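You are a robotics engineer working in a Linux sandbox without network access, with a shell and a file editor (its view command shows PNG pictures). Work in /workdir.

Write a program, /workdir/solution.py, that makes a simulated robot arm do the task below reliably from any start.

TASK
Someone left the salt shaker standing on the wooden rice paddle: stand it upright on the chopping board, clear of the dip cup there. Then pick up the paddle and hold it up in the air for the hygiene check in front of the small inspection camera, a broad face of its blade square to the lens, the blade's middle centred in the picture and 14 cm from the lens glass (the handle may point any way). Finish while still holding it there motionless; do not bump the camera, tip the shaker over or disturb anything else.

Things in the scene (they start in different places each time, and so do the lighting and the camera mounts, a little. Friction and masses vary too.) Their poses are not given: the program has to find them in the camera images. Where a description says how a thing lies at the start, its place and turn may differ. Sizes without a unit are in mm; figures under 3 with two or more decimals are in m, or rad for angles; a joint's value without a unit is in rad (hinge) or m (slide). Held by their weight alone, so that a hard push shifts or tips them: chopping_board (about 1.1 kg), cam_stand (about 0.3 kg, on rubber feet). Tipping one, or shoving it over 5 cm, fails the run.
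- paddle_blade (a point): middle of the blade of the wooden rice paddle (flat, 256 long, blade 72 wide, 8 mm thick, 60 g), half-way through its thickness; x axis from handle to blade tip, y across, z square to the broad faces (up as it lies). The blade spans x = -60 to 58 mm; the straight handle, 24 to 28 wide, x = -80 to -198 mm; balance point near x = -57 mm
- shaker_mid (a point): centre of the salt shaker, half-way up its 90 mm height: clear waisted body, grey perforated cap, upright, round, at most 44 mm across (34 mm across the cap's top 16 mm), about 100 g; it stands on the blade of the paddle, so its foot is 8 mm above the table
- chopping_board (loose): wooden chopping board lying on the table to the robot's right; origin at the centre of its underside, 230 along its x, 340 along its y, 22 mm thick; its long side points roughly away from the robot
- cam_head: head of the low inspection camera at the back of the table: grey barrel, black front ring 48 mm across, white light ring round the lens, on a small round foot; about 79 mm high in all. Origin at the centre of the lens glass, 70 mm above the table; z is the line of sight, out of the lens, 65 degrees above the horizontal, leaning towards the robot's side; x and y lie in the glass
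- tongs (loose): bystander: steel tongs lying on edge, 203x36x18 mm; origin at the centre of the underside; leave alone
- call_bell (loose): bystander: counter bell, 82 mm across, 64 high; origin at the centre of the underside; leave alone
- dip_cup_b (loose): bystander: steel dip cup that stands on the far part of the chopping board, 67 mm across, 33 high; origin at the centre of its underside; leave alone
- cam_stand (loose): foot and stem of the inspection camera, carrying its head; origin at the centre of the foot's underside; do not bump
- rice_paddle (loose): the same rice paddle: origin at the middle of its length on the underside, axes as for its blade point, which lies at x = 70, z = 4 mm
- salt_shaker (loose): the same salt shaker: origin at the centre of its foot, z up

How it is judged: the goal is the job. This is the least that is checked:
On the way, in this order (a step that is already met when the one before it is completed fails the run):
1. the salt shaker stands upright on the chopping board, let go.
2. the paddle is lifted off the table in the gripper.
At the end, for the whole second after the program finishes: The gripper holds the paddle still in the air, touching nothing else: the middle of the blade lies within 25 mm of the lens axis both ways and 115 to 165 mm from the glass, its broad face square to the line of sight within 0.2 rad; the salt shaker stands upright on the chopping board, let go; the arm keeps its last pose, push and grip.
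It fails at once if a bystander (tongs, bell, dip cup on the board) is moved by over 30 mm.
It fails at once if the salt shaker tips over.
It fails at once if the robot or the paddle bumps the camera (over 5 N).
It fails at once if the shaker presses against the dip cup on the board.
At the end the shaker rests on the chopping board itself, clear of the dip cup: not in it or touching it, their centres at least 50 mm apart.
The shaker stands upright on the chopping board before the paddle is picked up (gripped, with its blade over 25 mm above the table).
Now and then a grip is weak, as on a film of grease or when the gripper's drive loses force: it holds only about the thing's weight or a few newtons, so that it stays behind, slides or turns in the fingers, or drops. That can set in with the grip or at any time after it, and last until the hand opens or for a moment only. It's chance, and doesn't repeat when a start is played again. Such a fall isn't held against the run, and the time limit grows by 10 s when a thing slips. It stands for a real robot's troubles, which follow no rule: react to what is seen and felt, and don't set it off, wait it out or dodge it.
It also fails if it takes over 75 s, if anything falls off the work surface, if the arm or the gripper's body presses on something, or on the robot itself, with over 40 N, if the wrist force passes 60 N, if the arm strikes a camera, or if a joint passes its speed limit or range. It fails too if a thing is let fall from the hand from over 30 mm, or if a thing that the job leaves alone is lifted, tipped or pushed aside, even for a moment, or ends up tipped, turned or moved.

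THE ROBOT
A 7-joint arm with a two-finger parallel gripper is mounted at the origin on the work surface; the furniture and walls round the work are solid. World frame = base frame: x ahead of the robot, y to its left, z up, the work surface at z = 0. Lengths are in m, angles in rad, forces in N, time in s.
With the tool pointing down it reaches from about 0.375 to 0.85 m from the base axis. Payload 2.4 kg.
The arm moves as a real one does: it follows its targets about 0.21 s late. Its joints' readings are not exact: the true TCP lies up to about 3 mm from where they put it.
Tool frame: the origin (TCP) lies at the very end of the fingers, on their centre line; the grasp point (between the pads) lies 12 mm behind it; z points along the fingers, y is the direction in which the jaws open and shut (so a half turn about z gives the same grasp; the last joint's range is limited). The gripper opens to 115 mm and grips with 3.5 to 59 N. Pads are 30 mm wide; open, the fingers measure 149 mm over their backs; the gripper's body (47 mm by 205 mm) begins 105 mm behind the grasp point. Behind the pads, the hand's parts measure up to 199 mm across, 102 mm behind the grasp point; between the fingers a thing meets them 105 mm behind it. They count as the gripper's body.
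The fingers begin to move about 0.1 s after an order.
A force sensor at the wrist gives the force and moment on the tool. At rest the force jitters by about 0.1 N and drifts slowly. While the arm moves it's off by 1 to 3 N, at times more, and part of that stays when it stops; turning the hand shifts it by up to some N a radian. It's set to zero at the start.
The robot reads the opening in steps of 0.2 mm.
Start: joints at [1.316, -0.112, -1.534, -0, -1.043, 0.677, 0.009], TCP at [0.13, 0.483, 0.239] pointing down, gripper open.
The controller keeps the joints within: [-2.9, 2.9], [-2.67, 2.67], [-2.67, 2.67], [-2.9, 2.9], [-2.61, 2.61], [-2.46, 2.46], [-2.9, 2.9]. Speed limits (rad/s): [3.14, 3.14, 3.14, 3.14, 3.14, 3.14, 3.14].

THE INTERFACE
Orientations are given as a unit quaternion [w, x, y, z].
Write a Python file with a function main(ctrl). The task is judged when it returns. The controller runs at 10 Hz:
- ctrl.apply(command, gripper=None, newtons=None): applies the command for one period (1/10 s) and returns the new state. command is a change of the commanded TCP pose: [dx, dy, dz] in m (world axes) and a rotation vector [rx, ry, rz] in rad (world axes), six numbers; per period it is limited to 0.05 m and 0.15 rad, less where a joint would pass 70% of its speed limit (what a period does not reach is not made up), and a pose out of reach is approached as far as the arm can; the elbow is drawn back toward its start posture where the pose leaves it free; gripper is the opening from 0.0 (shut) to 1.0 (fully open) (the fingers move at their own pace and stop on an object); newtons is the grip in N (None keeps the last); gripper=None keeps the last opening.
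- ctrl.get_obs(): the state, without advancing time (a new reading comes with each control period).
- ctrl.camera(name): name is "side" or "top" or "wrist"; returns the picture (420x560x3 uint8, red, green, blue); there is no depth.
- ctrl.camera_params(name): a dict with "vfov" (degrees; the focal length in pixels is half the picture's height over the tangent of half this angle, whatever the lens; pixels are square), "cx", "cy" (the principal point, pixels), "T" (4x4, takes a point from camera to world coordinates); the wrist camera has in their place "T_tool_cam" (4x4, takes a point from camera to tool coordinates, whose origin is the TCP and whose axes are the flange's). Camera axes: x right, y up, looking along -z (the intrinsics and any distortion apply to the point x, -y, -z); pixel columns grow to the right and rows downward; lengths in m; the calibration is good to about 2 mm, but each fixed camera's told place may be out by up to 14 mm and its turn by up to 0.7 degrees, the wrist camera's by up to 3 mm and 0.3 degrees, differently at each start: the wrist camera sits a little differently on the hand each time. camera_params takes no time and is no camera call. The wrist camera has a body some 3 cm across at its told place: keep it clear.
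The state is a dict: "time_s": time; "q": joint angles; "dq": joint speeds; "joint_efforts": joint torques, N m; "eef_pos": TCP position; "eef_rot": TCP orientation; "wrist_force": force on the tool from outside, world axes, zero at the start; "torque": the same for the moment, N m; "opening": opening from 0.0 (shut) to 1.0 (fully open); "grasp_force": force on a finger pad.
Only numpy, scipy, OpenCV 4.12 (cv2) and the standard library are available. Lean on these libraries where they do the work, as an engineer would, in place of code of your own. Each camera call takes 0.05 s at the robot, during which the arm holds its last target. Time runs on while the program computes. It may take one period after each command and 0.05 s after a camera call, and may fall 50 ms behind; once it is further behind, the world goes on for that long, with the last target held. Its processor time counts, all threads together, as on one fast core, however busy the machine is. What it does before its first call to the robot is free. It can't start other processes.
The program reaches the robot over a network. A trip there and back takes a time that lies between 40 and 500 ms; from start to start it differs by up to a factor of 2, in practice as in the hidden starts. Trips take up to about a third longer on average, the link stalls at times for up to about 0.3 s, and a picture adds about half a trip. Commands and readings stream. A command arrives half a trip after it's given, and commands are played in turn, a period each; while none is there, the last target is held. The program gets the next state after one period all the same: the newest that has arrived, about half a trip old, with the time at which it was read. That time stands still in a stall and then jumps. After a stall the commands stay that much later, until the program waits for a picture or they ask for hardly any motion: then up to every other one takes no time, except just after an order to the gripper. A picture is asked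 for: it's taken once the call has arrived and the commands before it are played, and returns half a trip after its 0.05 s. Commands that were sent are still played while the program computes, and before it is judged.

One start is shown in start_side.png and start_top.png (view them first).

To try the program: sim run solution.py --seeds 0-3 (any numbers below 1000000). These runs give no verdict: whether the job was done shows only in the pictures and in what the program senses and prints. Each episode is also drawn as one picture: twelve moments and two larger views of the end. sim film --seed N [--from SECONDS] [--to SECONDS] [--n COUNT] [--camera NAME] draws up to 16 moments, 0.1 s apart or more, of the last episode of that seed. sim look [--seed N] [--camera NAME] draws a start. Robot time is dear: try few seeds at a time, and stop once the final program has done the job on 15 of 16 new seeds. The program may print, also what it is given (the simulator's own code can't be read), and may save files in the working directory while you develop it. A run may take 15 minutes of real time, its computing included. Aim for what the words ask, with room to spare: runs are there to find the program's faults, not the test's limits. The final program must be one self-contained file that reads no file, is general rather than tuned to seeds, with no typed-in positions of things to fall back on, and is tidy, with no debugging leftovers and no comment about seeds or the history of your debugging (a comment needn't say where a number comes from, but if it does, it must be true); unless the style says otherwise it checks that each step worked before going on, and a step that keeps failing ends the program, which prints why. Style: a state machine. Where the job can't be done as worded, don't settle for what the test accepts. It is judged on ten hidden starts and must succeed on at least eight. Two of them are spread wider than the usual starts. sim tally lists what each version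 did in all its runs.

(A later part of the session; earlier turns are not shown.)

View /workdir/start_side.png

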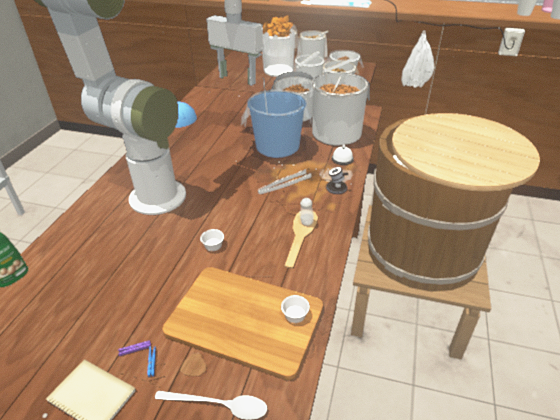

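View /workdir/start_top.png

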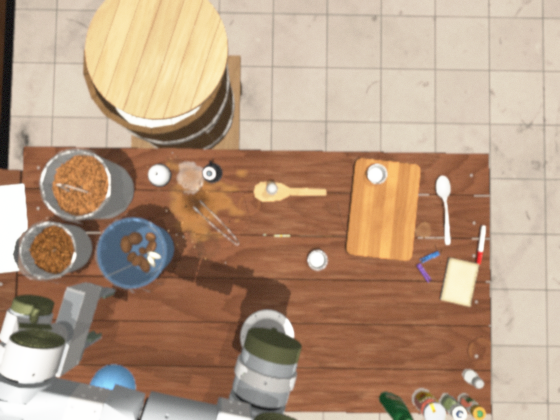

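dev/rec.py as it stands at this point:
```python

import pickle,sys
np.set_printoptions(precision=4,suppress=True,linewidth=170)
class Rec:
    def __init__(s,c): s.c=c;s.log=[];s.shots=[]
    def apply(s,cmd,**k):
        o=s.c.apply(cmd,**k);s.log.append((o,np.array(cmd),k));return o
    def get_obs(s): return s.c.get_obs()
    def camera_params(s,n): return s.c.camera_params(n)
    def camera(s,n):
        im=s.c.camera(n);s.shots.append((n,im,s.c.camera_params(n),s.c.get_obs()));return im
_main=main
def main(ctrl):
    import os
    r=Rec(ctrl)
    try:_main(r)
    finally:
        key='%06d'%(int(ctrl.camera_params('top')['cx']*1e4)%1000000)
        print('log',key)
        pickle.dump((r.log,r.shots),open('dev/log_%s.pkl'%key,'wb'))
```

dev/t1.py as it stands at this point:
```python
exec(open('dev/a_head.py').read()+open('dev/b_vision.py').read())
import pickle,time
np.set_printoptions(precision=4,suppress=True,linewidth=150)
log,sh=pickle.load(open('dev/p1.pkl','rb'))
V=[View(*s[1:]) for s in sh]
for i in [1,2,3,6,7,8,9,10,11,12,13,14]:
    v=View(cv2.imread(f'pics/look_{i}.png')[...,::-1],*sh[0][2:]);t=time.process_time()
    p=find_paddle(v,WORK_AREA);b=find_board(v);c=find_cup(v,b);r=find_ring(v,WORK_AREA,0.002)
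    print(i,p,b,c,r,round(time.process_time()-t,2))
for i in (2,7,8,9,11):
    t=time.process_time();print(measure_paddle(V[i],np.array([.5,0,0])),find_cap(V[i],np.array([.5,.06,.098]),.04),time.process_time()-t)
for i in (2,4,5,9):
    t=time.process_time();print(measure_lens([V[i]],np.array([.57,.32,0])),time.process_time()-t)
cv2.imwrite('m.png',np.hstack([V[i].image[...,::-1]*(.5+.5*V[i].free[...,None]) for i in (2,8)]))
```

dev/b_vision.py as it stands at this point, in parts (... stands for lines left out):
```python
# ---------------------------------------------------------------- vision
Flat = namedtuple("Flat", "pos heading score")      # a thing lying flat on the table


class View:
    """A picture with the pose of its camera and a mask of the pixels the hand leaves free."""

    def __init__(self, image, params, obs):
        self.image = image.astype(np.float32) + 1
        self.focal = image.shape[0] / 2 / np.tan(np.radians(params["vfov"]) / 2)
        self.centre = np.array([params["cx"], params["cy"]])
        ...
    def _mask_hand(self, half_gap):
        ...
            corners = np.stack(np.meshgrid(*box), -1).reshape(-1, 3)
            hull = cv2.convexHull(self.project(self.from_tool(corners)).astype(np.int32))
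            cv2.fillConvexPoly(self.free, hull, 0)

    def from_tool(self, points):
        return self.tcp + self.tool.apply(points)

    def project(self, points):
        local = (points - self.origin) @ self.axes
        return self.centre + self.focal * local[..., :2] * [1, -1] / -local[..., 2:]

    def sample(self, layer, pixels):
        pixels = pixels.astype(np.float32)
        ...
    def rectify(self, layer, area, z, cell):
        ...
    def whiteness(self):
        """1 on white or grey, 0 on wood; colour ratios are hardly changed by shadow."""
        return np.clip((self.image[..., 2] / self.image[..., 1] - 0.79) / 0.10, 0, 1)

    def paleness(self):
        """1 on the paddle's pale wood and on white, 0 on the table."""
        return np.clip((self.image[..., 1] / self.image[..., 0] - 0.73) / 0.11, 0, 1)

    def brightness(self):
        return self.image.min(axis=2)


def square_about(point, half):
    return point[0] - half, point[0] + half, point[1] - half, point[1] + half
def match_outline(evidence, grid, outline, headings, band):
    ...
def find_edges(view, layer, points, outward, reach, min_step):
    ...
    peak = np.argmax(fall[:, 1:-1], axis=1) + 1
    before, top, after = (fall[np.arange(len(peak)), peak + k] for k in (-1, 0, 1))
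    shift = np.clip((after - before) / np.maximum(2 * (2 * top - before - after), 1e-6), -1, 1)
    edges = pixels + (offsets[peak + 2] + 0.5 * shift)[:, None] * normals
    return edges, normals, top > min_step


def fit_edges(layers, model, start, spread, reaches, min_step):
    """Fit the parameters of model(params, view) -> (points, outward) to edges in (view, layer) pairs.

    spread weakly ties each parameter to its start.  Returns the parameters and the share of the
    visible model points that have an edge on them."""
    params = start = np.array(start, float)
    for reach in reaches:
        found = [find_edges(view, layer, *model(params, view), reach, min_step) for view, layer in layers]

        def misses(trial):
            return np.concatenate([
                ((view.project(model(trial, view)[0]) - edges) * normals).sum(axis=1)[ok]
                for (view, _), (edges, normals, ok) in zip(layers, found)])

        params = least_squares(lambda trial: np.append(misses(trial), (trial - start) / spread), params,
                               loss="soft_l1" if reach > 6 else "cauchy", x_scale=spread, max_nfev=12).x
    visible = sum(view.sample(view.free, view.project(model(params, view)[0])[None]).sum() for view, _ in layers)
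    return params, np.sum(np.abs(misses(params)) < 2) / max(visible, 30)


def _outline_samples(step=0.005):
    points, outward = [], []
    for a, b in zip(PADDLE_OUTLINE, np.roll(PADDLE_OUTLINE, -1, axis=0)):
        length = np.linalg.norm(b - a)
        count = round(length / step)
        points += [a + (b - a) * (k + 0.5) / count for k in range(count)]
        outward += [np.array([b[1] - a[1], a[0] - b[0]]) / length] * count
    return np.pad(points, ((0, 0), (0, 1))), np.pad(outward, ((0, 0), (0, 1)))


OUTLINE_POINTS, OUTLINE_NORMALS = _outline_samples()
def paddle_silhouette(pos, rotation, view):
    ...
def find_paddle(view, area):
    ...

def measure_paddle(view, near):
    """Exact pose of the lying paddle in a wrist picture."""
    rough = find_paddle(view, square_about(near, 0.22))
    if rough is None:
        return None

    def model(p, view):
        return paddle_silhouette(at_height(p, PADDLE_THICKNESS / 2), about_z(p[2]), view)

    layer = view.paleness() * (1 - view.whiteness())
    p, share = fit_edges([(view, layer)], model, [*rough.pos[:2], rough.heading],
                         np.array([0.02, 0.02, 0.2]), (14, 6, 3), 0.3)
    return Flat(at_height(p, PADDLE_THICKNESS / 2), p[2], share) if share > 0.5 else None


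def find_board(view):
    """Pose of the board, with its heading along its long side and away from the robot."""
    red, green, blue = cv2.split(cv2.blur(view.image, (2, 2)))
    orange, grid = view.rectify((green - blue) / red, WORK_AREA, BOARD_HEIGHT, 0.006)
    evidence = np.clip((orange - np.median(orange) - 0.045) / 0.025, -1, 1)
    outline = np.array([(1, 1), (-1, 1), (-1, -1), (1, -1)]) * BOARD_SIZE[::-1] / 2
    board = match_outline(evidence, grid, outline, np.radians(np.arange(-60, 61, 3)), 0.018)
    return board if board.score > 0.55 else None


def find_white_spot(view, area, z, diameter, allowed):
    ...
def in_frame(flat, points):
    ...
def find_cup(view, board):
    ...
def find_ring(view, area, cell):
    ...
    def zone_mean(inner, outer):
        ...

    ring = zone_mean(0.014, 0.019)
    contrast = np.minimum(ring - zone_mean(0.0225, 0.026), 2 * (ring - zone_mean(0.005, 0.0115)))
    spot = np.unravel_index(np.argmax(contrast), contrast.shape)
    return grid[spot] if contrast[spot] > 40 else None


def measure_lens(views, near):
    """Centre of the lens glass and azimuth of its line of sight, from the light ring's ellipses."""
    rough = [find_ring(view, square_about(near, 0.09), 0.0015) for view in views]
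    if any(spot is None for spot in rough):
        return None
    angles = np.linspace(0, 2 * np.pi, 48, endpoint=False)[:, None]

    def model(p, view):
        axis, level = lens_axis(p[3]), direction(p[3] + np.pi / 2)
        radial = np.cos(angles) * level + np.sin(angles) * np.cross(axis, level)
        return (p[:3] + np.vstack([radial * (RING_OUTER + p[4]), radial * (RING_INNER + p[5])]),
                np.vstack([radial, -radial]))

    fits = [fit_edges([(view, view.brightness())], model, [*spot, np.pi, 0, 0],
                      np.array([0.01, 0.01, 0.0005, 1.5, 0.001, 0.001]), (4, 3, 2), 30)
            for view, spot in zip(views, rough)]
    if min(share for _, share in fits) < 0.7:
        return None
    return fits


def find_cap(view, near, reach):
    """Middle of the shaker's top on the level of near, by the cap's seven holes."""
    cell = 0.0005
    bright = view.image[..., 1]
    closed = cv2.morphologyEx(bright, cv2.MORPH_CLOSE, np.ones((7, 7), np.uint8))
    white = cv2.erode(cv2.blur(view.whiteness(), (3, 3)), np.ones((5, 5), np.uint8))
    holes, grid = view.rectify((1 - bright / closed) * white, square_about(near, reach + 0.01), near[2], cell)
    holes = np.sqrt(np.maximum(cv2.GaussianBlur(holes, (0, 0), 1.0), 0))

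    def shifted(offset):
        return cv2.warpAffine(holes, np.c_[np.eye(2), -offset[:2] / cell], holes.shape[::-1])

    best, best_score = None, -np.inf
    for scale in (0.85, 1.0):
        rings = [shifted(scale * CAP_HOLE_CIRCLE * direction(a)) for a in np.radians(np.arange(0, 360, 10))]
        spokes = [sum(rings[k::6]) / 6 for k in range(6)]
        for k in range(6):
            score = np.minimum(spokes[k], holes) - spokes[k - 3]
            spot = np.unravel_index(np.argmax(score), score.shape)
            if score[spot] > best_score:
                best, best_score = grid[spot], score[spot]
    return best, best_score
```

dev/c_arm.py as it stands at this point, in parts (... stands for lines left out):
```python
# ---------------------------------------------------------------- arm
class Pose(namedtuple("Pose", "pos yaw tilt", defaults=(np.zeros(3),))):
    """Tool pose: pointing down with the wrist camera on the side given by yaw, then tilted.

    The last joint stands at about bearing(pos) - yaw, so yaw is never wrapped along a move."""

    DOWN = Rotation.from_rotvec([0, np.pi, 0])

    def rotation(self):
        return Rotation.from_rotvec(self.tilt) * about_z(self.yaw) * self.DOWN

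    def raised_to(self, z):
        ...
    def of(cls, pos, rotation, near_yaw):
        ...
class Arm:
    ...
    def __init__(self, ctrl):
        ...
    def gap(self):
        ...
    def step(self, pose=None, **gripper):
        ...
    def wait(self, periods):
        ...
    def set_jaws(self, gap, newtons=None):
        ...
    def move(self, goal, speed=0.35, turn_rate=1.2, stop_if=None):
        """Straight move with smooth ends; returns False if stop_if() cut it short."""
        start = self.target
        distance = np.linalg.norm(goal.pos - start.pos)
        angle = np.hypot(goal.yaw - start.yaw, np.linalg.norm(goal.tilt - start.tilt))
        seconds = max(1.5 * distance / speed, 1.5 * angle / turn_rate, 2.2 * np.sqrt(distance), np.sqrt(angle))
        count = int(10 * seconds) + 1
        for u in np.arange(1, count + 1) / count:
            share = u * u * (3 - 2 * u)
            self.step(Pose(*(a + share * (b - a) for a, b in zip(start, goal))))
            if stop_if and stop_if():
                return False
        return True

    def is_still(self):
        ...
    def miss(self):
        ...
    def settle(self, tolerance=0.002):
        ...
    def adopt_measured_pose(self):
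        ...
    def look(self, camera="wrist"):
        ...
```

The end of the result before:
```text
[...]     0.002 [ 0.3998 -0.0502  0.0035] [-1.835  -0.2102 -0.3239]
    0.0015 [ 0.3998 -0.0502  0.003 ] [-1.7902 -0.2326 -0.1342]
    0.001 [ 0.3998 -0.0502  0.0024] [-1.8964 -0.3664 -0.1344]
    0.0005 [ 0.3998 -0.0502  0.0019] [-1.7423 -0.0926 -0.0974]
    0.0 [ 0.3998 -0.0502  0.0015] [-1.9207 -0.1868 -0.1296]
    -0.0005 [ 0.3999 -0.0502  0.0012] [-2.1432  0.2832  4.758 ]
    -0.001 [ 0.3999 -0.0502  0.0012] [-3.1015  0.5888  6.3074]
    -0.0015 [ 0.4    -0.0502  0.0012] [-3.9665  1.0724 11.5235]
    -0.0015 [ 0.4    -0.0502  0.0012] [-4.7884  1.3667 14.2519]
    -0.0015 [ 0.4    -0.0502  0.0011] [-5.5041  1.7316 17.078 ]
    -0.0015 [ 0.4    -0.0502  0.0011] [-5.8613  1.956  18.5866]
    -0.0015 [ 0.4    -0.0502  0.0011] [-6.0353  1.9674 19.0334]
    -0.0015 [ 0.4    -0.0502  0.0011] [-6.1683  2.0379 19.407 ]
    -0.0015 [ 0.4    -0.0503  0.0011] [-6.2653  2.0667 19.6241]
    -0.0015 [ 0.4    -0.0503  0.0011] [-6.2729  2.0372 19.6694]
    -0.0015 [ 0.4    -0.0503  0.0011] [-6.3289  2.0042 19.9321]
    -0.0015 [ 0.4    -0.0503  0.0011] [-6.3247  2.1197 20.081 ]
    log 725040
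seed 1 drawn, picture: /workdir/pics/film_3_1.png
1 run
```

```bash
cd /workdir; cat > dev/show.py <<'E'
import pickle,cv2,numpy as np,sys
log,sh=pickle.load(open('dev/log_%s.pkl'%sys.argv[1],'rb'))
idx=[int(a) for a in sys.argv[2:]] or range(len(sh))
ims=[]
for i in idx:
    im=sh[i][1][...,::-1].copy();cv2.putText(im,'%d t=%.1f'%(i,sh[i][3]['time_s']),(5,20),0,.7,(255,0,0),2);ims.append(im)
while len(ims)%3: ims.append(ims[0]*0)
cv2.imwrite('m.png',np.vstack([np.hstack(ims[i:i+3]) for i in range(0,len(ims),3)]))
E
python3 dev/show.py 725040 1 2 4 6 7 8
```

View /workdir/m.png

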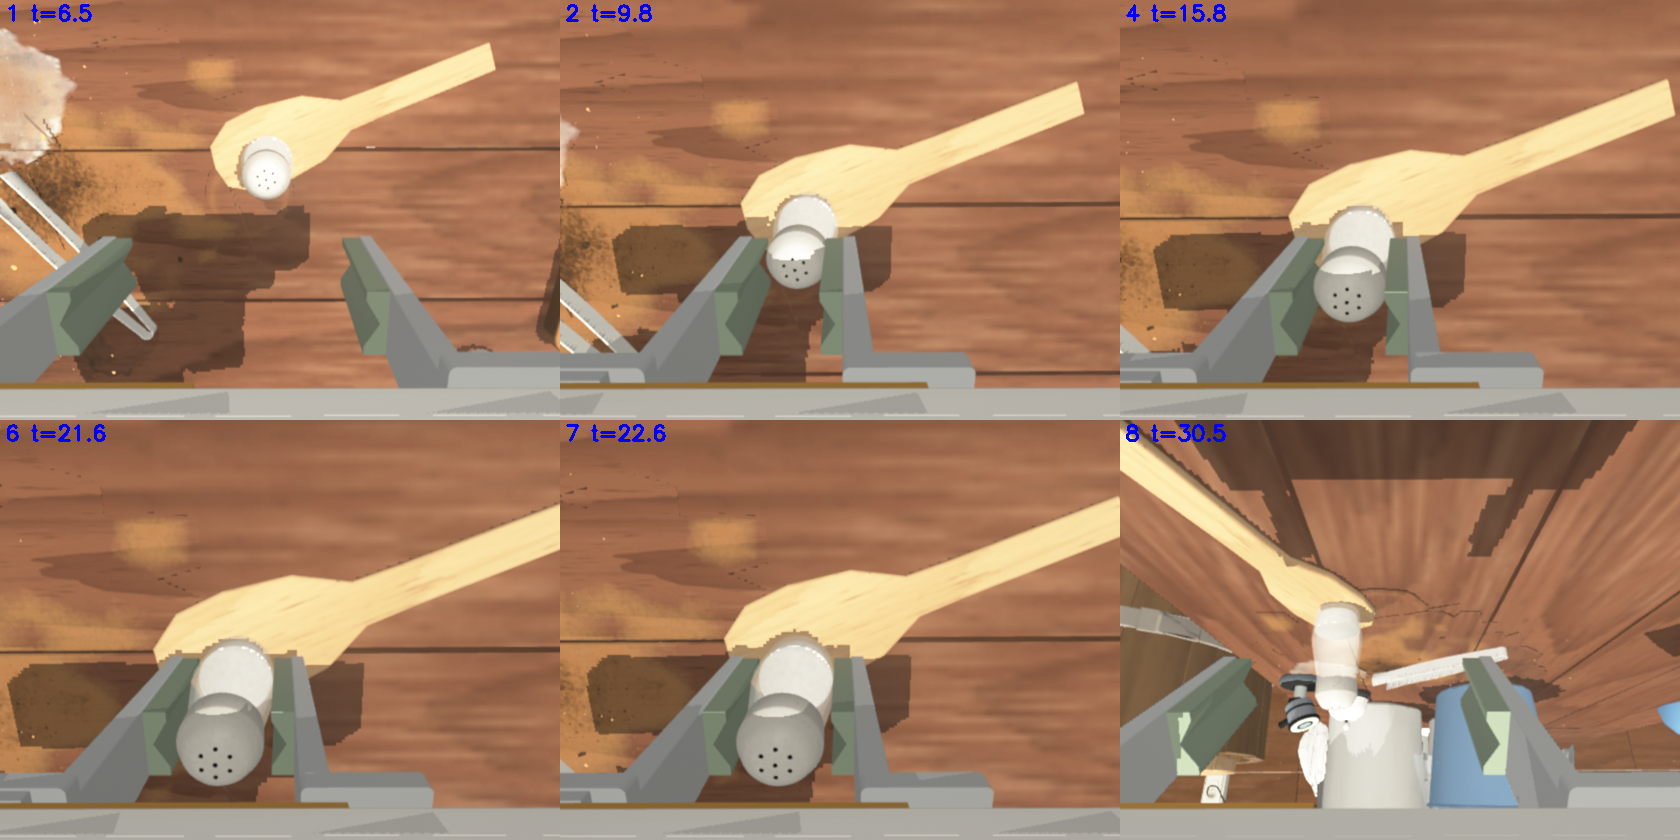

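```bash
cd /workdir; python3 - <<'E'
import pickle,numpy as np
np.set_printoptions(precision=4,suppress=True,linewidth=170)
log,sh=pickle.load(open('dev/log_725040.pkl','rb'))
for o,c,k in log[28:56]: print(round(o['time_s'],2),np.abs(c).max().round(3),o['eef_pos'],np.abs(o['dq']).max().round(4))
s=open('dev/b_vision.py').read()
a=s.index('def measure_lens');b=s.index('def find_cap')
s=s[:a]+'''def measure_lens(view, near):
    """Centre of the lens glass and azimuth of its line of sight, from the light ring's ellipses."""
    rough = find_ring(view, square_about(near, 0.09), 0.0015)
    if rough is None:
        return None
    angles = np.linspace(0, 2 * np.pi, 48, endpoint=False)[:, None]

    def model(p):
        x, y, azimuth, outer, inner = p
        level = direction(azimuth + np.pi / 2)
        radial = np.cos(angles) * level + np.sin(angles) * np.cross(lens_axis(azimuth), level)
        return [x, y, LENS_HEIGHT] + np.vstack([radial * outer, radial * inner]), np.vstack([radial, -radial])

    fits = [fit_edges(view, view.brightness(), model, [*rough[:2], azimuth, RING_OUTER, RING_INNER],
                      np.array([0.01, 0.01, 1.5, 0.001, 0.001]), (4, 3, 2), 30)
            for azimuth in (np.pi - 0.5, np.pi + 0.5)]
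    (p, share), (other, _) = fits
    if share < 0.7 or abs(p[2] - other[2]) > 0.1:
        return None
    return Lens(at_height(p, LENS_HEIGHT), (p[2] + other[2]) / 2)


'''+s[b:]
a=s.index('def fit_edges');b=s.index('def _outline_samples')
s=s[:a]+'''def fit_edges(view, layer, model, start, spread, reaches, min_step):
    """Fit the parameters of model(params) -> (points, outward normals) to the edges of a layer.

    spread weakly ties each parameter to its start.  Returns the parameters and the share of the
    visible model points that have an edge on them."""
    params = start = np.array(start, float)
    for reach in reaches:
        edges, normals, found = find_edges(view, layer, *model(params), reach, min_step)

        def misses(trial):
            return ((view.project(model(trial)[0]) - edges) * normals).sum(axis=1)[found]

        params = least_squares(lambda trial: np.append(misses(trial), (trial - start) / spread), params,
                               loss="soft_l1" if reach > 6 else "cauchy", x_scale=spread, max_nfev=12).x
    visible = view.sample(view.free, view.project(model(params)[0])[None]).sum()
    return params, np.sum(np.abs(misses(params)) < 2) / max(visible, 30)


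'''+s[b:]
s=s.replace('''    def model(p, view):
        return paddle_silhouette(at_height(p, PADDLE_THICKNESS / 2), about_z(p[2]), view)

    layer = view.paleness() * (1 - view.whiteness())
    p, share = fit_edges([(view, layer)], model, [*rough.pos[:2], rough.heading],
''','''    def model(p):
        return paddle_silhouette(at_height(p, PADDLE_THICKNESS / 2), about_z(p[2]), view)

    p, share = fit_edges(view, view.paddle_colour(), model, [*rough.pos[:2], rough.heading],
''')
s=s.replace('''    def brightness(self):''','''    def paddle_colour(self):
        return self.paleness() * (1 - self.whiteness())

    def brightness(self):''')
s=s.replace('''      # a thing lying flat on the table
''','''      # a thing lying flat on the table
Lens = namedtuple("Lens", "pos azimuth")
Held = namedtuple("Held", "pos rotation")           # the paddle's blade in the tool frame
''')
s=s.replace('''def find_board(view):''','''def measure_held_paddle(view, expected):
    """Pose of the paddle in the hand, which may have slid or turned about the jaws' axis."""
    def held(p):
        turn = Rotation.from_rotvec(p[3:])
        return Held(turn.apply(expected.pos) + p[:3], turn * expected.rotation)

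    def model(p):
        pos, rotation = held(p)
        return paddle_silhouette(view.from_tool(pos), view.tool * rotation, view)

    spread = np.array([0.01, 0.003, 0.002, 0.02, 0.2, 0.03])
    layer = view.paddle_colour()
    best, best_share = None, 0.55
    for droop in (0.0, 0.15, 0.3):
        start = [0, 0, 0, 0, -droop * np.sign(expected.pos[0]), 0]
        p, share = fit_edges(view, layer, model, start, spread, (16, 6, 3), 0.3)
        if share > best_share:
            best, best_share = held(p), share
        if share > 0.8:
            break
    print("   held", p, share)#DBG
    return best


def find_board(view):''')
s=s.replace('''    best, best_score = None, -np.inf
    for scale in (0.85, 1.0):
        rings = [shifted(scale * CAP_HOLE_CIRCLE * direction(a)) for a in np.radians(np.arange(0, 360, 10))]
        spokes = [sum(rings[k::6]) / 6 for k in range(6)]
        for k in range(6):
            score = np.minimum(spokes[k], holes) - spokes[k - 3]
            spot = np.unravel_index(np.argmax(score), score.shape)
            if score[spot] > best_score:
                best, best_score = grid[spot], score[spot]
    return best, best_score
''','''    best, best_score = None, 0.15
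    for scale in (0.85, 1.0):
        rings = [shifted(scale * CAP_HOLE_CIRCLE * direction(a)) for a in np.radians(np.arange(0, 360, 10))]
        spokes = [sum(rings[k::6]) / 6 for k in range(6)]
        for k in range(6):
            score = np.minimum(spokes[k], holes) - spokes[k - 3]
            spot = np.unravel_index(np.argmax(score), score.shape)
            if score[spot] > best_score:
                best, best_score = grid[spot], score[spot]
    print("   cap", best, best_score)#DBG
    return best
''')
open('dev/b_vision.py','w').write(s)
E
cat > dev/c_arm.py <<'E'
# ---------------------------------------------------------------- arm
class Failure(Exception):
    """The job cannot go on."""


class Pose(namedtuple("Pose", "pos yaw tilt", defaults=(np.zeros(3),))):
    """Tool pose: pointing down with the wrist camera on the side given by yaw, then tilted.

    The last joint stands at about bearing(pos) - yaw, so yaw is never wrapped along a move."""

    DOWN = Rotation.from_rotvec([0, np.pi, 0])

    def rotation(self):
        return Rotation.from_rotvec(self.tilt) * about_z(self.yaw) * self.DOWN

    def at_level(self, z):
        return self._replace(pos=at_height(self.pos, z))

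    @classmethod
    def of(cls, pos, rotation, near_yaw):
        tilt = Rotation.align_vectors(rotation.apply(-UP), UP)[0]
        yaw = bearing((tilt.inv() * rotation).apply([-1, 0, 0]))
        return cls(np.array(pos), near_yaw + wrap(yaw - near_yaw), tilt.as_rotvec())


class Arm:
    """Smooth moves of the commanded pose.  Readings lag, so it waits on what they show."""

    RAMP = np.hanning(8)[1:-1]      # spreads each start and stop over half a second
    TURN_RATE = 1.35
    CREEP = 0.0004                  # per period; contact is stiff and is felt late

    def __init__(self, ctrl):
        self.ctrl = ctrl
        self.obs = ctrl.get_obs()
        self.target = Pose.of(self.obs["eef_pos"], tool_rotation(self.obs), bearing(self.obs["eef_pos"]))
        self.newtons = 0.0

    @property
    def gap(self):
        return self.obs["opening"] * JAW_SPAN

    def step(self, pose=None, **gripper):
        pose = pose or self.target
        turn = (pose.rotation() * self.target.rotation().inv()).as_rotvec()
        self.obs = self.ctrl.apply(np.append(pose.pos - self.target.pos, turn), **gripper)
        self.target = pose

    def wait(self, periods):
        for _ in range(periods):
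            self.step()

    def wait_until(self, condition, seconds):
        deadline = self.obs["time_s"] + seconds
        while not condition():
            if self.obs["time_s"] > deadline:
                return False
            self.step()
        return True

    def move(self, goal, speed=0.3, stop_if=None):
        """Straight move with smooth ends; returns False if stop_if() cut it short."""
        start = self.target
        angle = abs(goal.yaw - start.yaw) + np.linalg.norm(goal.tilt - start.tilt)
        seconds = max(np.linalg.norm(goal.pos - start.pos) / speed, angle / self.TURN_RATE)
        rates = np.convolve(np.ones(int(10 * seconds) + 1), self.RAMP)
        for share in np.cumsum(rates) / rates.sum():
            self.step(Pose(*(a + share * (b - a) for a, b in zip(start, goal))))
            if stop_if and stop_if():
                return False
        return True

    def is_still(self, joint_speed=0.02):
        return np.abs(self.obs["dq"]).max() < joint_speed

    def is_on_target(self):
        angle = (tool_rotation(self.obs) * self.target.rotation().inv()).magnitude()
        return self.is_still() and angle < 0.015 and np.linalg.norm(self.obs["eef_pos"] - self.target.pos) < 0.002

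    def resync(self):
        """Take the pose in which the arm has come to rest as the commanded one."""
        self.wait_until(lambda: self.is_still(0.005), 2.0)
        self.target = Pose.of(self.obs["eef_pos"], tool_rotation(self.obs), self.target.yaw)

    def reach(self, goal, speed=0.3):
        """Move, and wait until the readings show the arm at rest there."""
        for _ in range(2):
            self.move(goal, speed)
            if self.wait_until(self.is_on_target, 2.0):
                return
            self.resync()
        raise Failure(f"the arm does not reach {np.round(goal.pos, 3)}")

    def touch_down(self, floor, clearance):
        """Creep down until contact is felt, then rest clearance above it; False if none by floor."""
        unloaded = self.obs["wrist_force"][2]

        def touching():
            return self.obs["wrist_force"][2] - unloaded > 2.5

        while not touching() and self.target.pos[2] > floor:
            self.step(self.target.at_level(self.target.pos[2] - self.CREEP))
        if not self.wait_until(touching, 1.0):
            return False
        print("   touch", self.obs["eef_pos"], self.target.pos, self.obs["wrist_force"])#DBG
        self.step(self.target.at_level(self.obs["eef_pos"][2] + clearance))
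        self.wait(3)
        return True

    def set_jaws(self, gap, newtons=None):
        self.newtons = newtons or self.newtons
        self.step(gripper=gap / JAW_SPAN, newtons=newtons)

    def open_jaws(self, gap):
        self.set_jaws(gap)
        if not self.wait_until(lambda: self.gap > gap - 0.004, 3.0):
            raise Failure("the gripper does not open")

    def close_jaws(self, newtons):
        """Close until the fingers have stopped."""
        gaps = [self.gap]
        self.set_jaws(0.0, newtons)

        def stopped():
            gaps.append(self.gap)
            return self.obs["grasp_force"] > 0.3 and len(gaps) > 3 and gaps[-3] - gaps[-1] < 0.0003

        self.wait_until(stopped, 2.5)

    def grips_firmly(self):
        return self.obs["grasp_force"] > 0.5 * self.newtons

    def look(self, camera="wrist"):
        image = self.ctrl.camera(camera)
        self.obs = self.ctrl.get_obs()
        return View(image, self.ctrl.camera_params(camera), self.obs)

    def look_at_rest(self):
        """A wrist picture taken with the arm still, so that the readings give its pose."""
        self.wait(5)
        for _ in range(4):
            view = self.look()
            if self.is_still(0.03):
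                break
            print("   moving", np.abs(self.obs["dq"]).max())#DBG
            self.wait(2)
        return view


E
cat > dev/d_job.py <<'E'
# ---------------------------------------------------------------- the job
class Job:
    """State machine: each state is a method that returns the next state, or None when done."""

    MAX_TRIES = 4               # failures allowed for each check
    TRAVEL_Z = 0.16             # fingertips and paddle pass over the shaker and the camera
    MIN_RADIUS = 0.38
    MAX_WRIST_TURN = 2.7
    SHAKER_GRIP_Z = 0.020       # fingertips above the foot: the pads span the widest part
    SHAKER_NEWTONS, PADDLE_NEWTONS = 25.0, 45.0
    SHAKER_JAWS, PADDLE_JAWS = 0.074, 0.054
    CARRY_CLEARANCE = 0.012

    def __init__(self, ctrl):
        self.arm = Arm(ctrl)
        self.failures = Counter()
        self.board = self.cup = self.paddle = self.lens = None
        self.lens_guess = None      # from the top picture
        self.top_bias = None        # what to add to places seen in the top picture
        self.shaker = None          # centre of its foot
        self.cap_in_hand = None     # top of the shaker in the tool frame, when gripped
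        self.grip_gap = None
        self.grip_pose = None       # tool pose in which the paddle was gripped
        self.held = None

    def run(self):
        state = self.survey
        try:
            while state:
                print(f"{self.arm.obs['time_s']:5.1f} s  {state.__name__}")
                state = state()
            print("Done: the shaker is on the board and the paddle is held before the camera.")
        except Failure as failure:
            print(f"Stopped in {state.__name__}: {failure}.")

    def retry(self, state, reason):
        self.failures[reason] += 1
        if self.failures[reason] >= self.MAX_TRIES:
            raise Failure(f"{reason}, {self.MAX_TRIES} times")
        print(f"         {reason}")
        return state

    def view_from_above(self, point, z, ahead):
        """Look down on a point that lies a little ahead of the fingers, where they hide nothing."""
        yaw = bearing(point)
        radius = max(np.hypot(*point[:2]) - ahead, self.MIN_RADIUS)
        self.arm.move(Pose(at_height(radius * direction(yaw), z), yaw))
        return self.arm.look_at_rest()

    def rise(self):
        if self.arm.target.pos[2] < self.TRAVEL_Z - 0.02:
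            self.arm.move(self.arm.target.at_level(self.TRAVEL_Z))

    def grip_has_changed(self):
        return not self.arm.grips_firmly() or abs(self.arm.gap - self.grip_gap) > 0.0007

    # ------------------------------------------------------------ finding things
    def survey(self):
        view = self.arm.look("top")
        self.paddle, self.board = find_paddle(view, WORK_AREA), find_board(view)
        self.lens_guess = find_ring(view, WORK_AREA, 0.002)
        self.cup = find_cup(view, self.board) if self.board else None
        print("   ", self.paddle, self.board, self.lens_guess, self.cup)#DBG
        for name, thing in (("paddle", self.paddle), ("board", self.board),
                            ("inspection camera", self.lens_guess), ("dip cup", self.cup)):
            if thing is None:
                return self.retry(self.survey, f"no {name} in the top picture")
        self.shaker = at_height(self.paddle.pos, PADDLE_THICKNESS)
        return self.locate_lens

    def locate_lens(self):
        ahead = 0.09 - 0.03 * sum(self.failures.values())
        view = self.view_from_above(self.lens_guess, 0.22, ahead)
        self.lens = measure_lens(view, self.lens_guess)
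        self.arm.resync()
        print("   ", self.lens)#DBG
        if self.lens is None:
            return self.retry(self.locate_lens, "the light ring is not seen clearly")
        return self.locate_shaker

    def locate_shaker(self):
        self.rise()
        view = self.view_from_above(self.shaker, self.TRAVEL_Z, 0.03)
        paddle = measure_paddle(view, self.paddle.pos)
        print("   ", paddle)#DBG
        if self.top_bias is None:
            if paddle is None:
                return self.retry(self.locate_shaker, "the paddle is not seen under the shaker")
            self.top_bias = at_height(paddle.pos - self.paddle.pos, 0)
            self.board = self.board._replace(pos=self.board.pos + self.top_bias)
            self.cup = self.cup + self.top_bias
            self.shaker = self.shaker + self.top_bias
        self.paddle = paddle or self.paddle
        cap = find_cap(view, self.shaker + SHAKER_HEIGHT * UP, 0.06)
        if cap is None:
            return self.retry(self.locate_shaker, "no upright shaker is seen")
        foot_z = self.support_height(cap)
        self.shaker = at_height(view.on_level(cap, foot_z + SHAKER_HEIGHT), foot_z)
        return self.locate_paddle if self.is_well_placed(self.shaker) else self.grip_shaker

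    def board_margin(self, points):
        """How far inside the board's edges the points lie."""
        return (BOARD_SIZE[::-1] / 2 - np.abs(in_frame(self.board, points))).min(axis=-1)

    def support_height(self, point):
        """Height of what the shaker's foot would stand on at this place."""
        if self.board_margin(point) > -0.010:
            return BOARD_HEIGHT
        local = tuple(map(float, in_frame(self.paddle, point)))
        on_paddle = cv2.pointPolygonTest(PADDLE_OUTLINE.astype(np.float32), local, True) > -0.010
        return PADDLE_THICKNESS if on_paddle else 0.0

    def is_well_placed(self, point):
        return self.board_margin(point) > 0.040 and np.linalg.norm((point - self.cup)[:2]) > 0.080

    # ------------------------------------------------------------ the shaker
    def grip_shaker(self):
        arm = self.arm
        grip = Pose(self.shaker + self.SHAKER_GRIP_Z * UP, arm.target.yaw)
        arm.set_jaws(self.SHAKER_JAWS)
        arm.move(grip.at_level(self.shaker[2] + SHAKER_HEIGHT + 0.025))
        arm.reach(grip, 0.15)
        arm.close_jaws(self.SHAKER_NEWTONS)
        view = arm.look()
        cap = find_cap(view, self.shaker + SHAKER_HEIGHT * UP, 0.012)
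        self.grip_gap = arm.gap
        print("    gap", arm.gap, arm.obs["grasp_force"])#DBG
        if cap is None or not 0.037 < arm.gap < 0.046 or not arm.grips_firmly():
            return self.retry(self.release_shaker, "the shaker is not gripped firmly")
        self.cap_in_hand = view.to_tool(cap)
        return self.carry_shaker

    def shaker_slide(self):
        """How far the shaker has slid down in the fingers; None if its cap is not seen there."""
        view = self.arm.look()
        expected = view.from_tool(self.cap_in_hand)
        cap = find_cap(view, expected, 0.035)
        if cap is None:
            return None
        ray, offset = cap - view.origin, expected - view.origin
        slide = offset[2] - ray[2] * np.linalg.norm(offset[:2]) / np.linalg.norm(ray[:2])
        print("    slide", slide, self.arm.gap, self.arm.obs["grasp_force"])#DBG
        return slide

    def choose_spot(self):
        """A place on the board well inside its edges, far from the cup and within easy reach."""
        along, across = np.meshgrid(np.arange(-0.17, 0.17, 0.01), np.arange(-0.12, 0.12, 0.01))
        spots = self.board.pos + about_z(self.board.heading).apply(
            np.c_[along.ravel(), across.ravel(), np.zeros(along.size)])
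        room = np.min([self.board_margin(spots) - 0.075,
                       np.linalg.norm((spots - self.cup)[:, :2], axis=1) - 0.130,
                       np.linalg.norm(spots[:, :2], axis=1) - self.MIN_RADIUS - 0.04], axis=0)
        distance = np.linalg.norm(spots - self.board.pos, axis=1)
        return spots[np.argmax(np.minimum(room, 0) - 0.01 * distance)]

    def carry_shaker(self):
        """Carry it low, checking the grip after the lift and before crossing the board's edge."""
        arm = self.arm
        spot = self.choose_spot()
        across = direction(self.board.heading + np.pi / 2)
        outside = spot + across * (BOARD_SIZE[0] / 2 + 0.045 - (spot - self.board.pos) @ across)
        high = BOARD_HEIGHT + self.CARRY_CLEARANCE + self.SHAKER_GRIP_Z
        legs = [at_height(self.shaker, high)]
        if (self.shaker - outside) @ across > 0.03:
            legs.append(at_height(outside, high))
        for point in legs:
            arm.move(Pose(point, arm.target.yaw), 0.15, self.grip_has_changed)
            arm.wait(2)
            slide = self.shaker_slide()
            if slide is None or abs(slide) > 0.004 or self.grip_has_changed():
                return self.retry(self.set_shaker_down, "the shaker slips")
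        arm.move(Pose(at_height(spot, high), arm.target.yaw), 0.15)
        return self.set_shaker_down

    def set_shaker_down(self):
        """Lower it onto whatever lies below until it is felt to stand."""
        arm = self.arm
        arm.wait(2)
        self.shaker = at_height(arm.target.pos, self.support_height(arm.target.pos))
        slide = self.shaker_slide()
        if slide is None or arm.gap < 0.025:
            return self.retry(self.release_shaker, "the shaker is out of the hand")
        contact_z = self.shaker[2] + self.SHAKER_GRIP_Z + max(slide, 0)
        arm.reach(arm.target.at_level(min(contact_z + 0.003, arm.target.pos[2])), 0.05)
        arm.touch_down(contact_z - 0.008, 0.0)
        return self.release_shaker

    def release_shaker(self):
        self.arm.open_jaws(self.SHAKER_JAWS)
        self.rise()
        self.arm.set_jaws(JAW_SPAN)
        return self.locate_shaker

    # ------------------------------------------------------------ the paddle
    def paddle_grip(self):
        """Jaws across the handle, with the blade on the wrist camera's side if the last joint allows."""
        pos = self.paddle.pos + HANDLE_GRIP_X * direction(self.paddle.heading)
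        turn = wrap(self.paddle.heading - bearing(pos))
        if abs(turn) > self.MAX_WRIST_TURN:
            turn = wrap(turn + np.pi)
        return Pose(at_height(pos, 0.0), bearing(pos) + turn)

    def locate_paddle(self):
        self.arm.move(self.paddle_grip().at_level(self.TRAVEL_Z))
        paddle = measure_paddle(self.arm.look_at_rest(), self.paddle.pos)
        print("   ", paddle)#DBG
        if paddle is None:
            return self.retry(self.search_paddle, "the paddle is not where it was")
        self.paddle = paddle
        return self.grip_paddle

    def search_paddle(self):
        self.rise()
        self.arm.set_jaws(JAW_SPAN)
        between = (self.paddle.pos + self.arm.target.pos) / 2
        paddle = find_paddle(self.view_from_above(between, 0.30, 0.05), WORK_AREA)
        if paddle is None:
            return self.retry(self.search_paddle, "the paddle is not found on the table")
        self.paddle = paddle
        return self.locate_paddle

    def grip_paddle(self):
        arm = self.arm
        grip = self.paddle_grip()
        if np.linalg.norm((grip.pos - self.lens.pos)[:2]) < 0.075:
            raise Failure("the paddle lies too close to the inspection camera to be gripped")
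        arm.set_jaws(self.PADDLE_JAWS)
        if abs(grip.yaw - arm.target.yaw) > 0.2 or np.linalg.norm((grip.pos - arm.target.pos)[:2]) > 0.02:
            arm.move(grip.at_level(self.TRAVEL_Z))
        arm.move(grip.at_level(0.025))
        arm.reach(grip.at_level(0.005), 0.05)
        if not arm.touch_down(-0.006, 0.0012):
            self.rise()
            arm.set_jaws(JAW_SPAN)
            return self.retry(self.locate_paddle, "the table is not felt")
        arm.close_jaws(self.PADDLE_NEWTONS)
        self.grip_pose, self.grip_gap = arm.target, arm.gap
        print("    gap", arm.gap, arm.obs["grasp_force"], arm.obs["wrist_force"])#DBG
        if not 0.020 < arm.gap < 0.034 or not arm.grips_firmly():
            return self.retry(self.release_paddle, "the handle is not gripped firmly")
        to_tool = grip.rotation().inv()
        self.held = Held(to_tool.apply(self.paddle.pos - at_height(grip.pos, 0.001)),
                         to_tool * about_z(self.paddle.heading))
        return self.lift_paddle

    def paddle_slip(self):
        """Measure the paddle in the hand anew; returns how far its blade has moved (inf if lost)."""
        held = measure_held_paddle(self.arm.look(), self.held)
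        print("    gap", self.arm.gap, self.arm.obs["grasp_force"])#DBG
        if held is None or not self.arm.grips_firmly():
            return np.inf
        before, self.held = self.held, held
        return np.linalg.norm(held.pos - before.pos)

    def lift_paddle(self):
        self.arm.move(self.grip_pose.at_level(0.045), 0.1)
        self.arm.wait(3)
        if self.paddle_slip() > 0.012:
            return self.retry(self.lay_paddle_down, "the paddle slips when lifted")
        self.rise()
        return self.show_paddle

    def showing_pose(self):
        """Tool pose that puts the blade before the lens, with the handle level and on the right."""
        axis = lens_axis(self.lens.azimuth)
        along = direction(self.lens.azimuth - np.pi / 2)
        blade = Rotation.from_matrix(np.c_[along, np.cross(axis, along), axis])
        tool = blade * self.held.rotation.inv()
        return Pose.of(self.lens.pos + SHOW_DISTANCE * axis - tool.apply(self.held.pos), tool, 0.0)

    def show_paddle(self):
        def dropped():
            return self.arm.gap < 0.015

        if dropped() or not self.arm.move(self.showing_pose(), 0.25, dropped):
            return self.retry(self.search_paddle, "the paddle has dropped")
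        return self.check_paddle

    def check_paddle(self):
        """Finish once the blade is seen in place and keeps still in the fingers."""
        arm = self.arm
        arrived = arm.wait_until(arm.is_on_target, 2.0)
        slip = self.paddle_slip()
        if slip > 0.030:
            return self.retry(self.lay_paddle_down, "the paddle slips in the air")
        blade = arm.obs["eef_pos"] + tool_rotation(arm.obs).apply(self.held.pos)
        face = (tool_rotation(arm.obs) * self.held.rotation).apply(UP)
        axis = lens_axis(self.lens.azimuth)
        off, skew = np.linalg.norm(blade - self.lens.pos - SHOW_DISTANCE * axis), np.linalg.norm(face - axis)
        print(f"         blade {1000 * off:.0f} mm from its place, {skew:.2f} rad from square")
        if not arrived:
            arm.resync()
        if off > 0.005 or skew > 0.05:
            return self.retry(self.show_paddle, "the blade is out of place")
        arm.wait(4)
        if self.paddle_slip() > 0.002:
            return self.retry(self.lay_paddle_down, "the paddle creeps in the fingers")
        return None

    def lay_paddle_down(self):
        """Take it back to where it lay.  If it hangs, its tip trails on the table and swings it flat."""
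        arm = self.arm
        if arm.gap < 0.015:
            return self.search_paddle
        if arm.target.pos[2] > 0.1:
            arm.move(arm.target.at_level(0.26))
            above = self.grip_pose.pos + 0.10 * direction(self.paddle.heading)
            arm.move(Pose(at_height(above, 0.19), self.grip_pose.yaw), 0.25)
        arm.set_jaws(0.0, 6.0)
        unloaded = arm.obs["wrist_force"]
        arm.move(self.grip_pose.at_level(self.grip_pose.pos[2] + 0.006), 0.12,
                 lambda: np.linalg.norm(arm.obs["wrist_force"] - unloaded) > 15)
        return self.release_paddle

    def release_paddle(self):
        self.arm.wait(2)
        self.arm.open_jaws(self.PADDLE_JAWS)
        self.rise()
        self.arm.set_jaws(JAW_SPAN)
        return self.locate_paddle


def main(ctrl):
    Job(ctrl).run()
E
python3 - <<'E'
s=open('/workdir/dev/b_vision.py').read()
s=s.replace('''    def project(self, points):''','''    def to_tool(self, points):
        return self.tool.inv().apply(points - self.tcp)

    def on_level(self, point, z):
        """Where the line of sight through a point meets the height z."""
        ray = point - self.origin
        return self.origin + ray * (z - self.origin[2]) / ray[2]

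    def project(self, points):''')
open('/workdir/dev/b_vision.py','w').write(s)
E
cat > dev/build.sh <<'E'
cd /workdir; cat dev/a_head.py dev/b_vision.py dev/c_arm.py dev/d_job.py > dev/full.py; cat dev/full.py dev/rec.py > dev/run.py; grep -v '#DBG' dev/full.py > solution.py
E
sh dev/build.sh; sim run dev/run.py --seeds 1
```

```text
3.12 0.007 [0.4852 0.0829 0.2786] 0.2493
3.22 0.005 [0.4943 0.0743 0.2787] 0.1645
3.31 0.014 [0.4993 0.0699 0.2783] 0.0853
3.42 0.019 [0.5007 0.0682 0.2764] 0.0438
3.52 0.022 [0.502  0.068  0.2697] 0.3275
3.61 0.022 [0.4959 0.0676 0.2536] 0.445
3.71 0.019 [0.4904 0.0667 0.2358] 0.5101
3.82 0.014 [0.4829 0.0656 0.2137] 0.5292
3.92 0.005 [0.4759 0.0651 0.1936] 0.47
4.02 0.0 [0.4697 0.0648 0.1768] 0.345
4.12 0.0 [0.4657 0.0649 0.1658] 0.191
4.22 0.0 [0.4649 0.0656 0.1614] 0.071
4.31 0.0 [0.4651 0.0663 0.1603] 0.0331
4.42 0.0 [0.4648 0.0668 0.1595] 0.0166
4.52 0.0 [0.4646 0.0671 0.1591] 0.0107
4.62 0.0 [0.4644 0.0672 0.1589] 0.0046
4.72 0.0 [0.4643 0.0673 0.1587] 0.0022
4.82 0.0 [0.4643 0.0673 0.1586] 0.0014
4.92 0.0 [0.4643 0.0673 0.1586] 0.0027
5.02 0.0 [0.4643 0.0673 0.1586] 0.0009
5.12 0.0 [0.4643 0.0673 0.1585] 0.0086
5.22 0.0 [0.4642 0.0675 0.1585] 0.0021
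5.32 0.0 [0.4643 0.0675 0.1585] 0.0016
5.42 0.0 [0.4643 0.0675 0.1585] 0.0016
5.52 0.0 [0.4643 0.0675 0.1585] 0.001
5.62 0.0 [0.4643 0.0675 0.1585] 0.0032
5.72 0.005 [0.4644 0.0675 0.1585] 0.0016
5.82 0.009 [0.4644 0.0675 0.1585] 0.004
seed 1: ran (33.87 s, 0.41 s of it while the program computed)
  peaks (forces smoothed over 0.04 s; joint_speed as a share of its limit): {'wrist_N': 9.89, 'joint_speed': 0.38}
  printed:
      0.0 s  survey
        Flat(pos=array([0.5021, 0.0618, 0.008 ]), heading=np.float64(1.9198621771937625), score=0.7402089238166809) Flat(pos=array([ 0.45 , -0.334,  0.022]), heading=np.float64(-0.05235987755982989), score=0.8768103122711182) [0.578 0.328 0.07 ] [ 0.587 -0.332  0.047]
      0.1 s  locate_lens
        Lens(pos=array([0.5871, 0.3135, 0.07  ]), azimuth=np.float64(3.4900513655336907))
      2.9 s  locate_shaker
        Flat(pos=array([0.5118, 0.0481, 0.004 ]), heading=np.float64(1.9504323848212561), score=np.float64(0.9243697478991597))
       cap [0.4973 0.0511 0.098 ] 0.33746633
      5.0 s  grip_shaker
       cap [0.4968 0.0531 0.098 ] 0.56450385
        gap 0.04129010579257717 24.999104840445483
      8.3 s  carry_shaker
       cap [0.4965 0.0529 0.1232] 0.5798948
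        slide 6.938893903907228e-17 0.04129010579257717 25.000386376791873
       cap [ 0.4676 -0.1854  0.1239] 0.5740061
        slide 5.551115123125783e-17 0.04129010579257717 25.000046233314727
     13.5 s  set_shaker_down
       cap [ 0.4592 -0.345   0.124 ] 0.56584716
        slide 5.551115123125783e-17 0.04129010579257717 25.00014167308379
       touch [ 0.46   -0.3478  0.0417] [ 0.4597 -0.3477  0.0406] [-1.9284 -0.1345  1.0813]
     16.3 s  release_shaker
     17.8 s  locate_shaker
        None
       cap [ 0.4622 -0.3462  0.112 ] 0.43580464
     19.6 s  locate_paddle
        Flat(pos=array([0.5096, 0.0425, 0.004 ]), heading=np.float64(1.9514816945260525), score=np.float64(1.0))
     22.8 s  grip_paddle
       touch [ 0.5456 -0.0469  0.0016] [ 0.5452 -0.0467 -0.0002] [-1.1467  0.6968  6.1533]
        gap 0.025785249739854316 45.65765748664453 [2.3214 1.504  3.8145]
     27.3 s  lift_paddle
       held [-0.0015  0.0034  0.0042  0.0102 -0.0458  0.0095] 1.0
        gap 0.025785249739854316 44.98839185204204
     29.6 s  show_paddle
     31.2 s  check_paddle
       held [-0.0001  0.0006  0.0029 -0.0014 -0.0487  0.01  ] 0.8075265464815596
        gap 0.025785249739854316 44.98996633618191
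             blade 2 mm from its place, 0.05 rad from square
       held [ 0.0003  0.0001  0.0008 -0.     -0.0076  0.0009] 0.8013977868375073
        gap 0.025785249739854316 44.98958269610817
    Done: the shaker is on the board and the paddle is held before the camera.
    log 725040
seed 1 drawn, picture: /workdir/pics/film_4_1.png
1 run
```

View /workdir/pics/film_4_1.png

```bash
cd /workdir; python3 dev/show.py 725040 1 2 5 6 7 8 9 10 11
```

View /workdir/m.png

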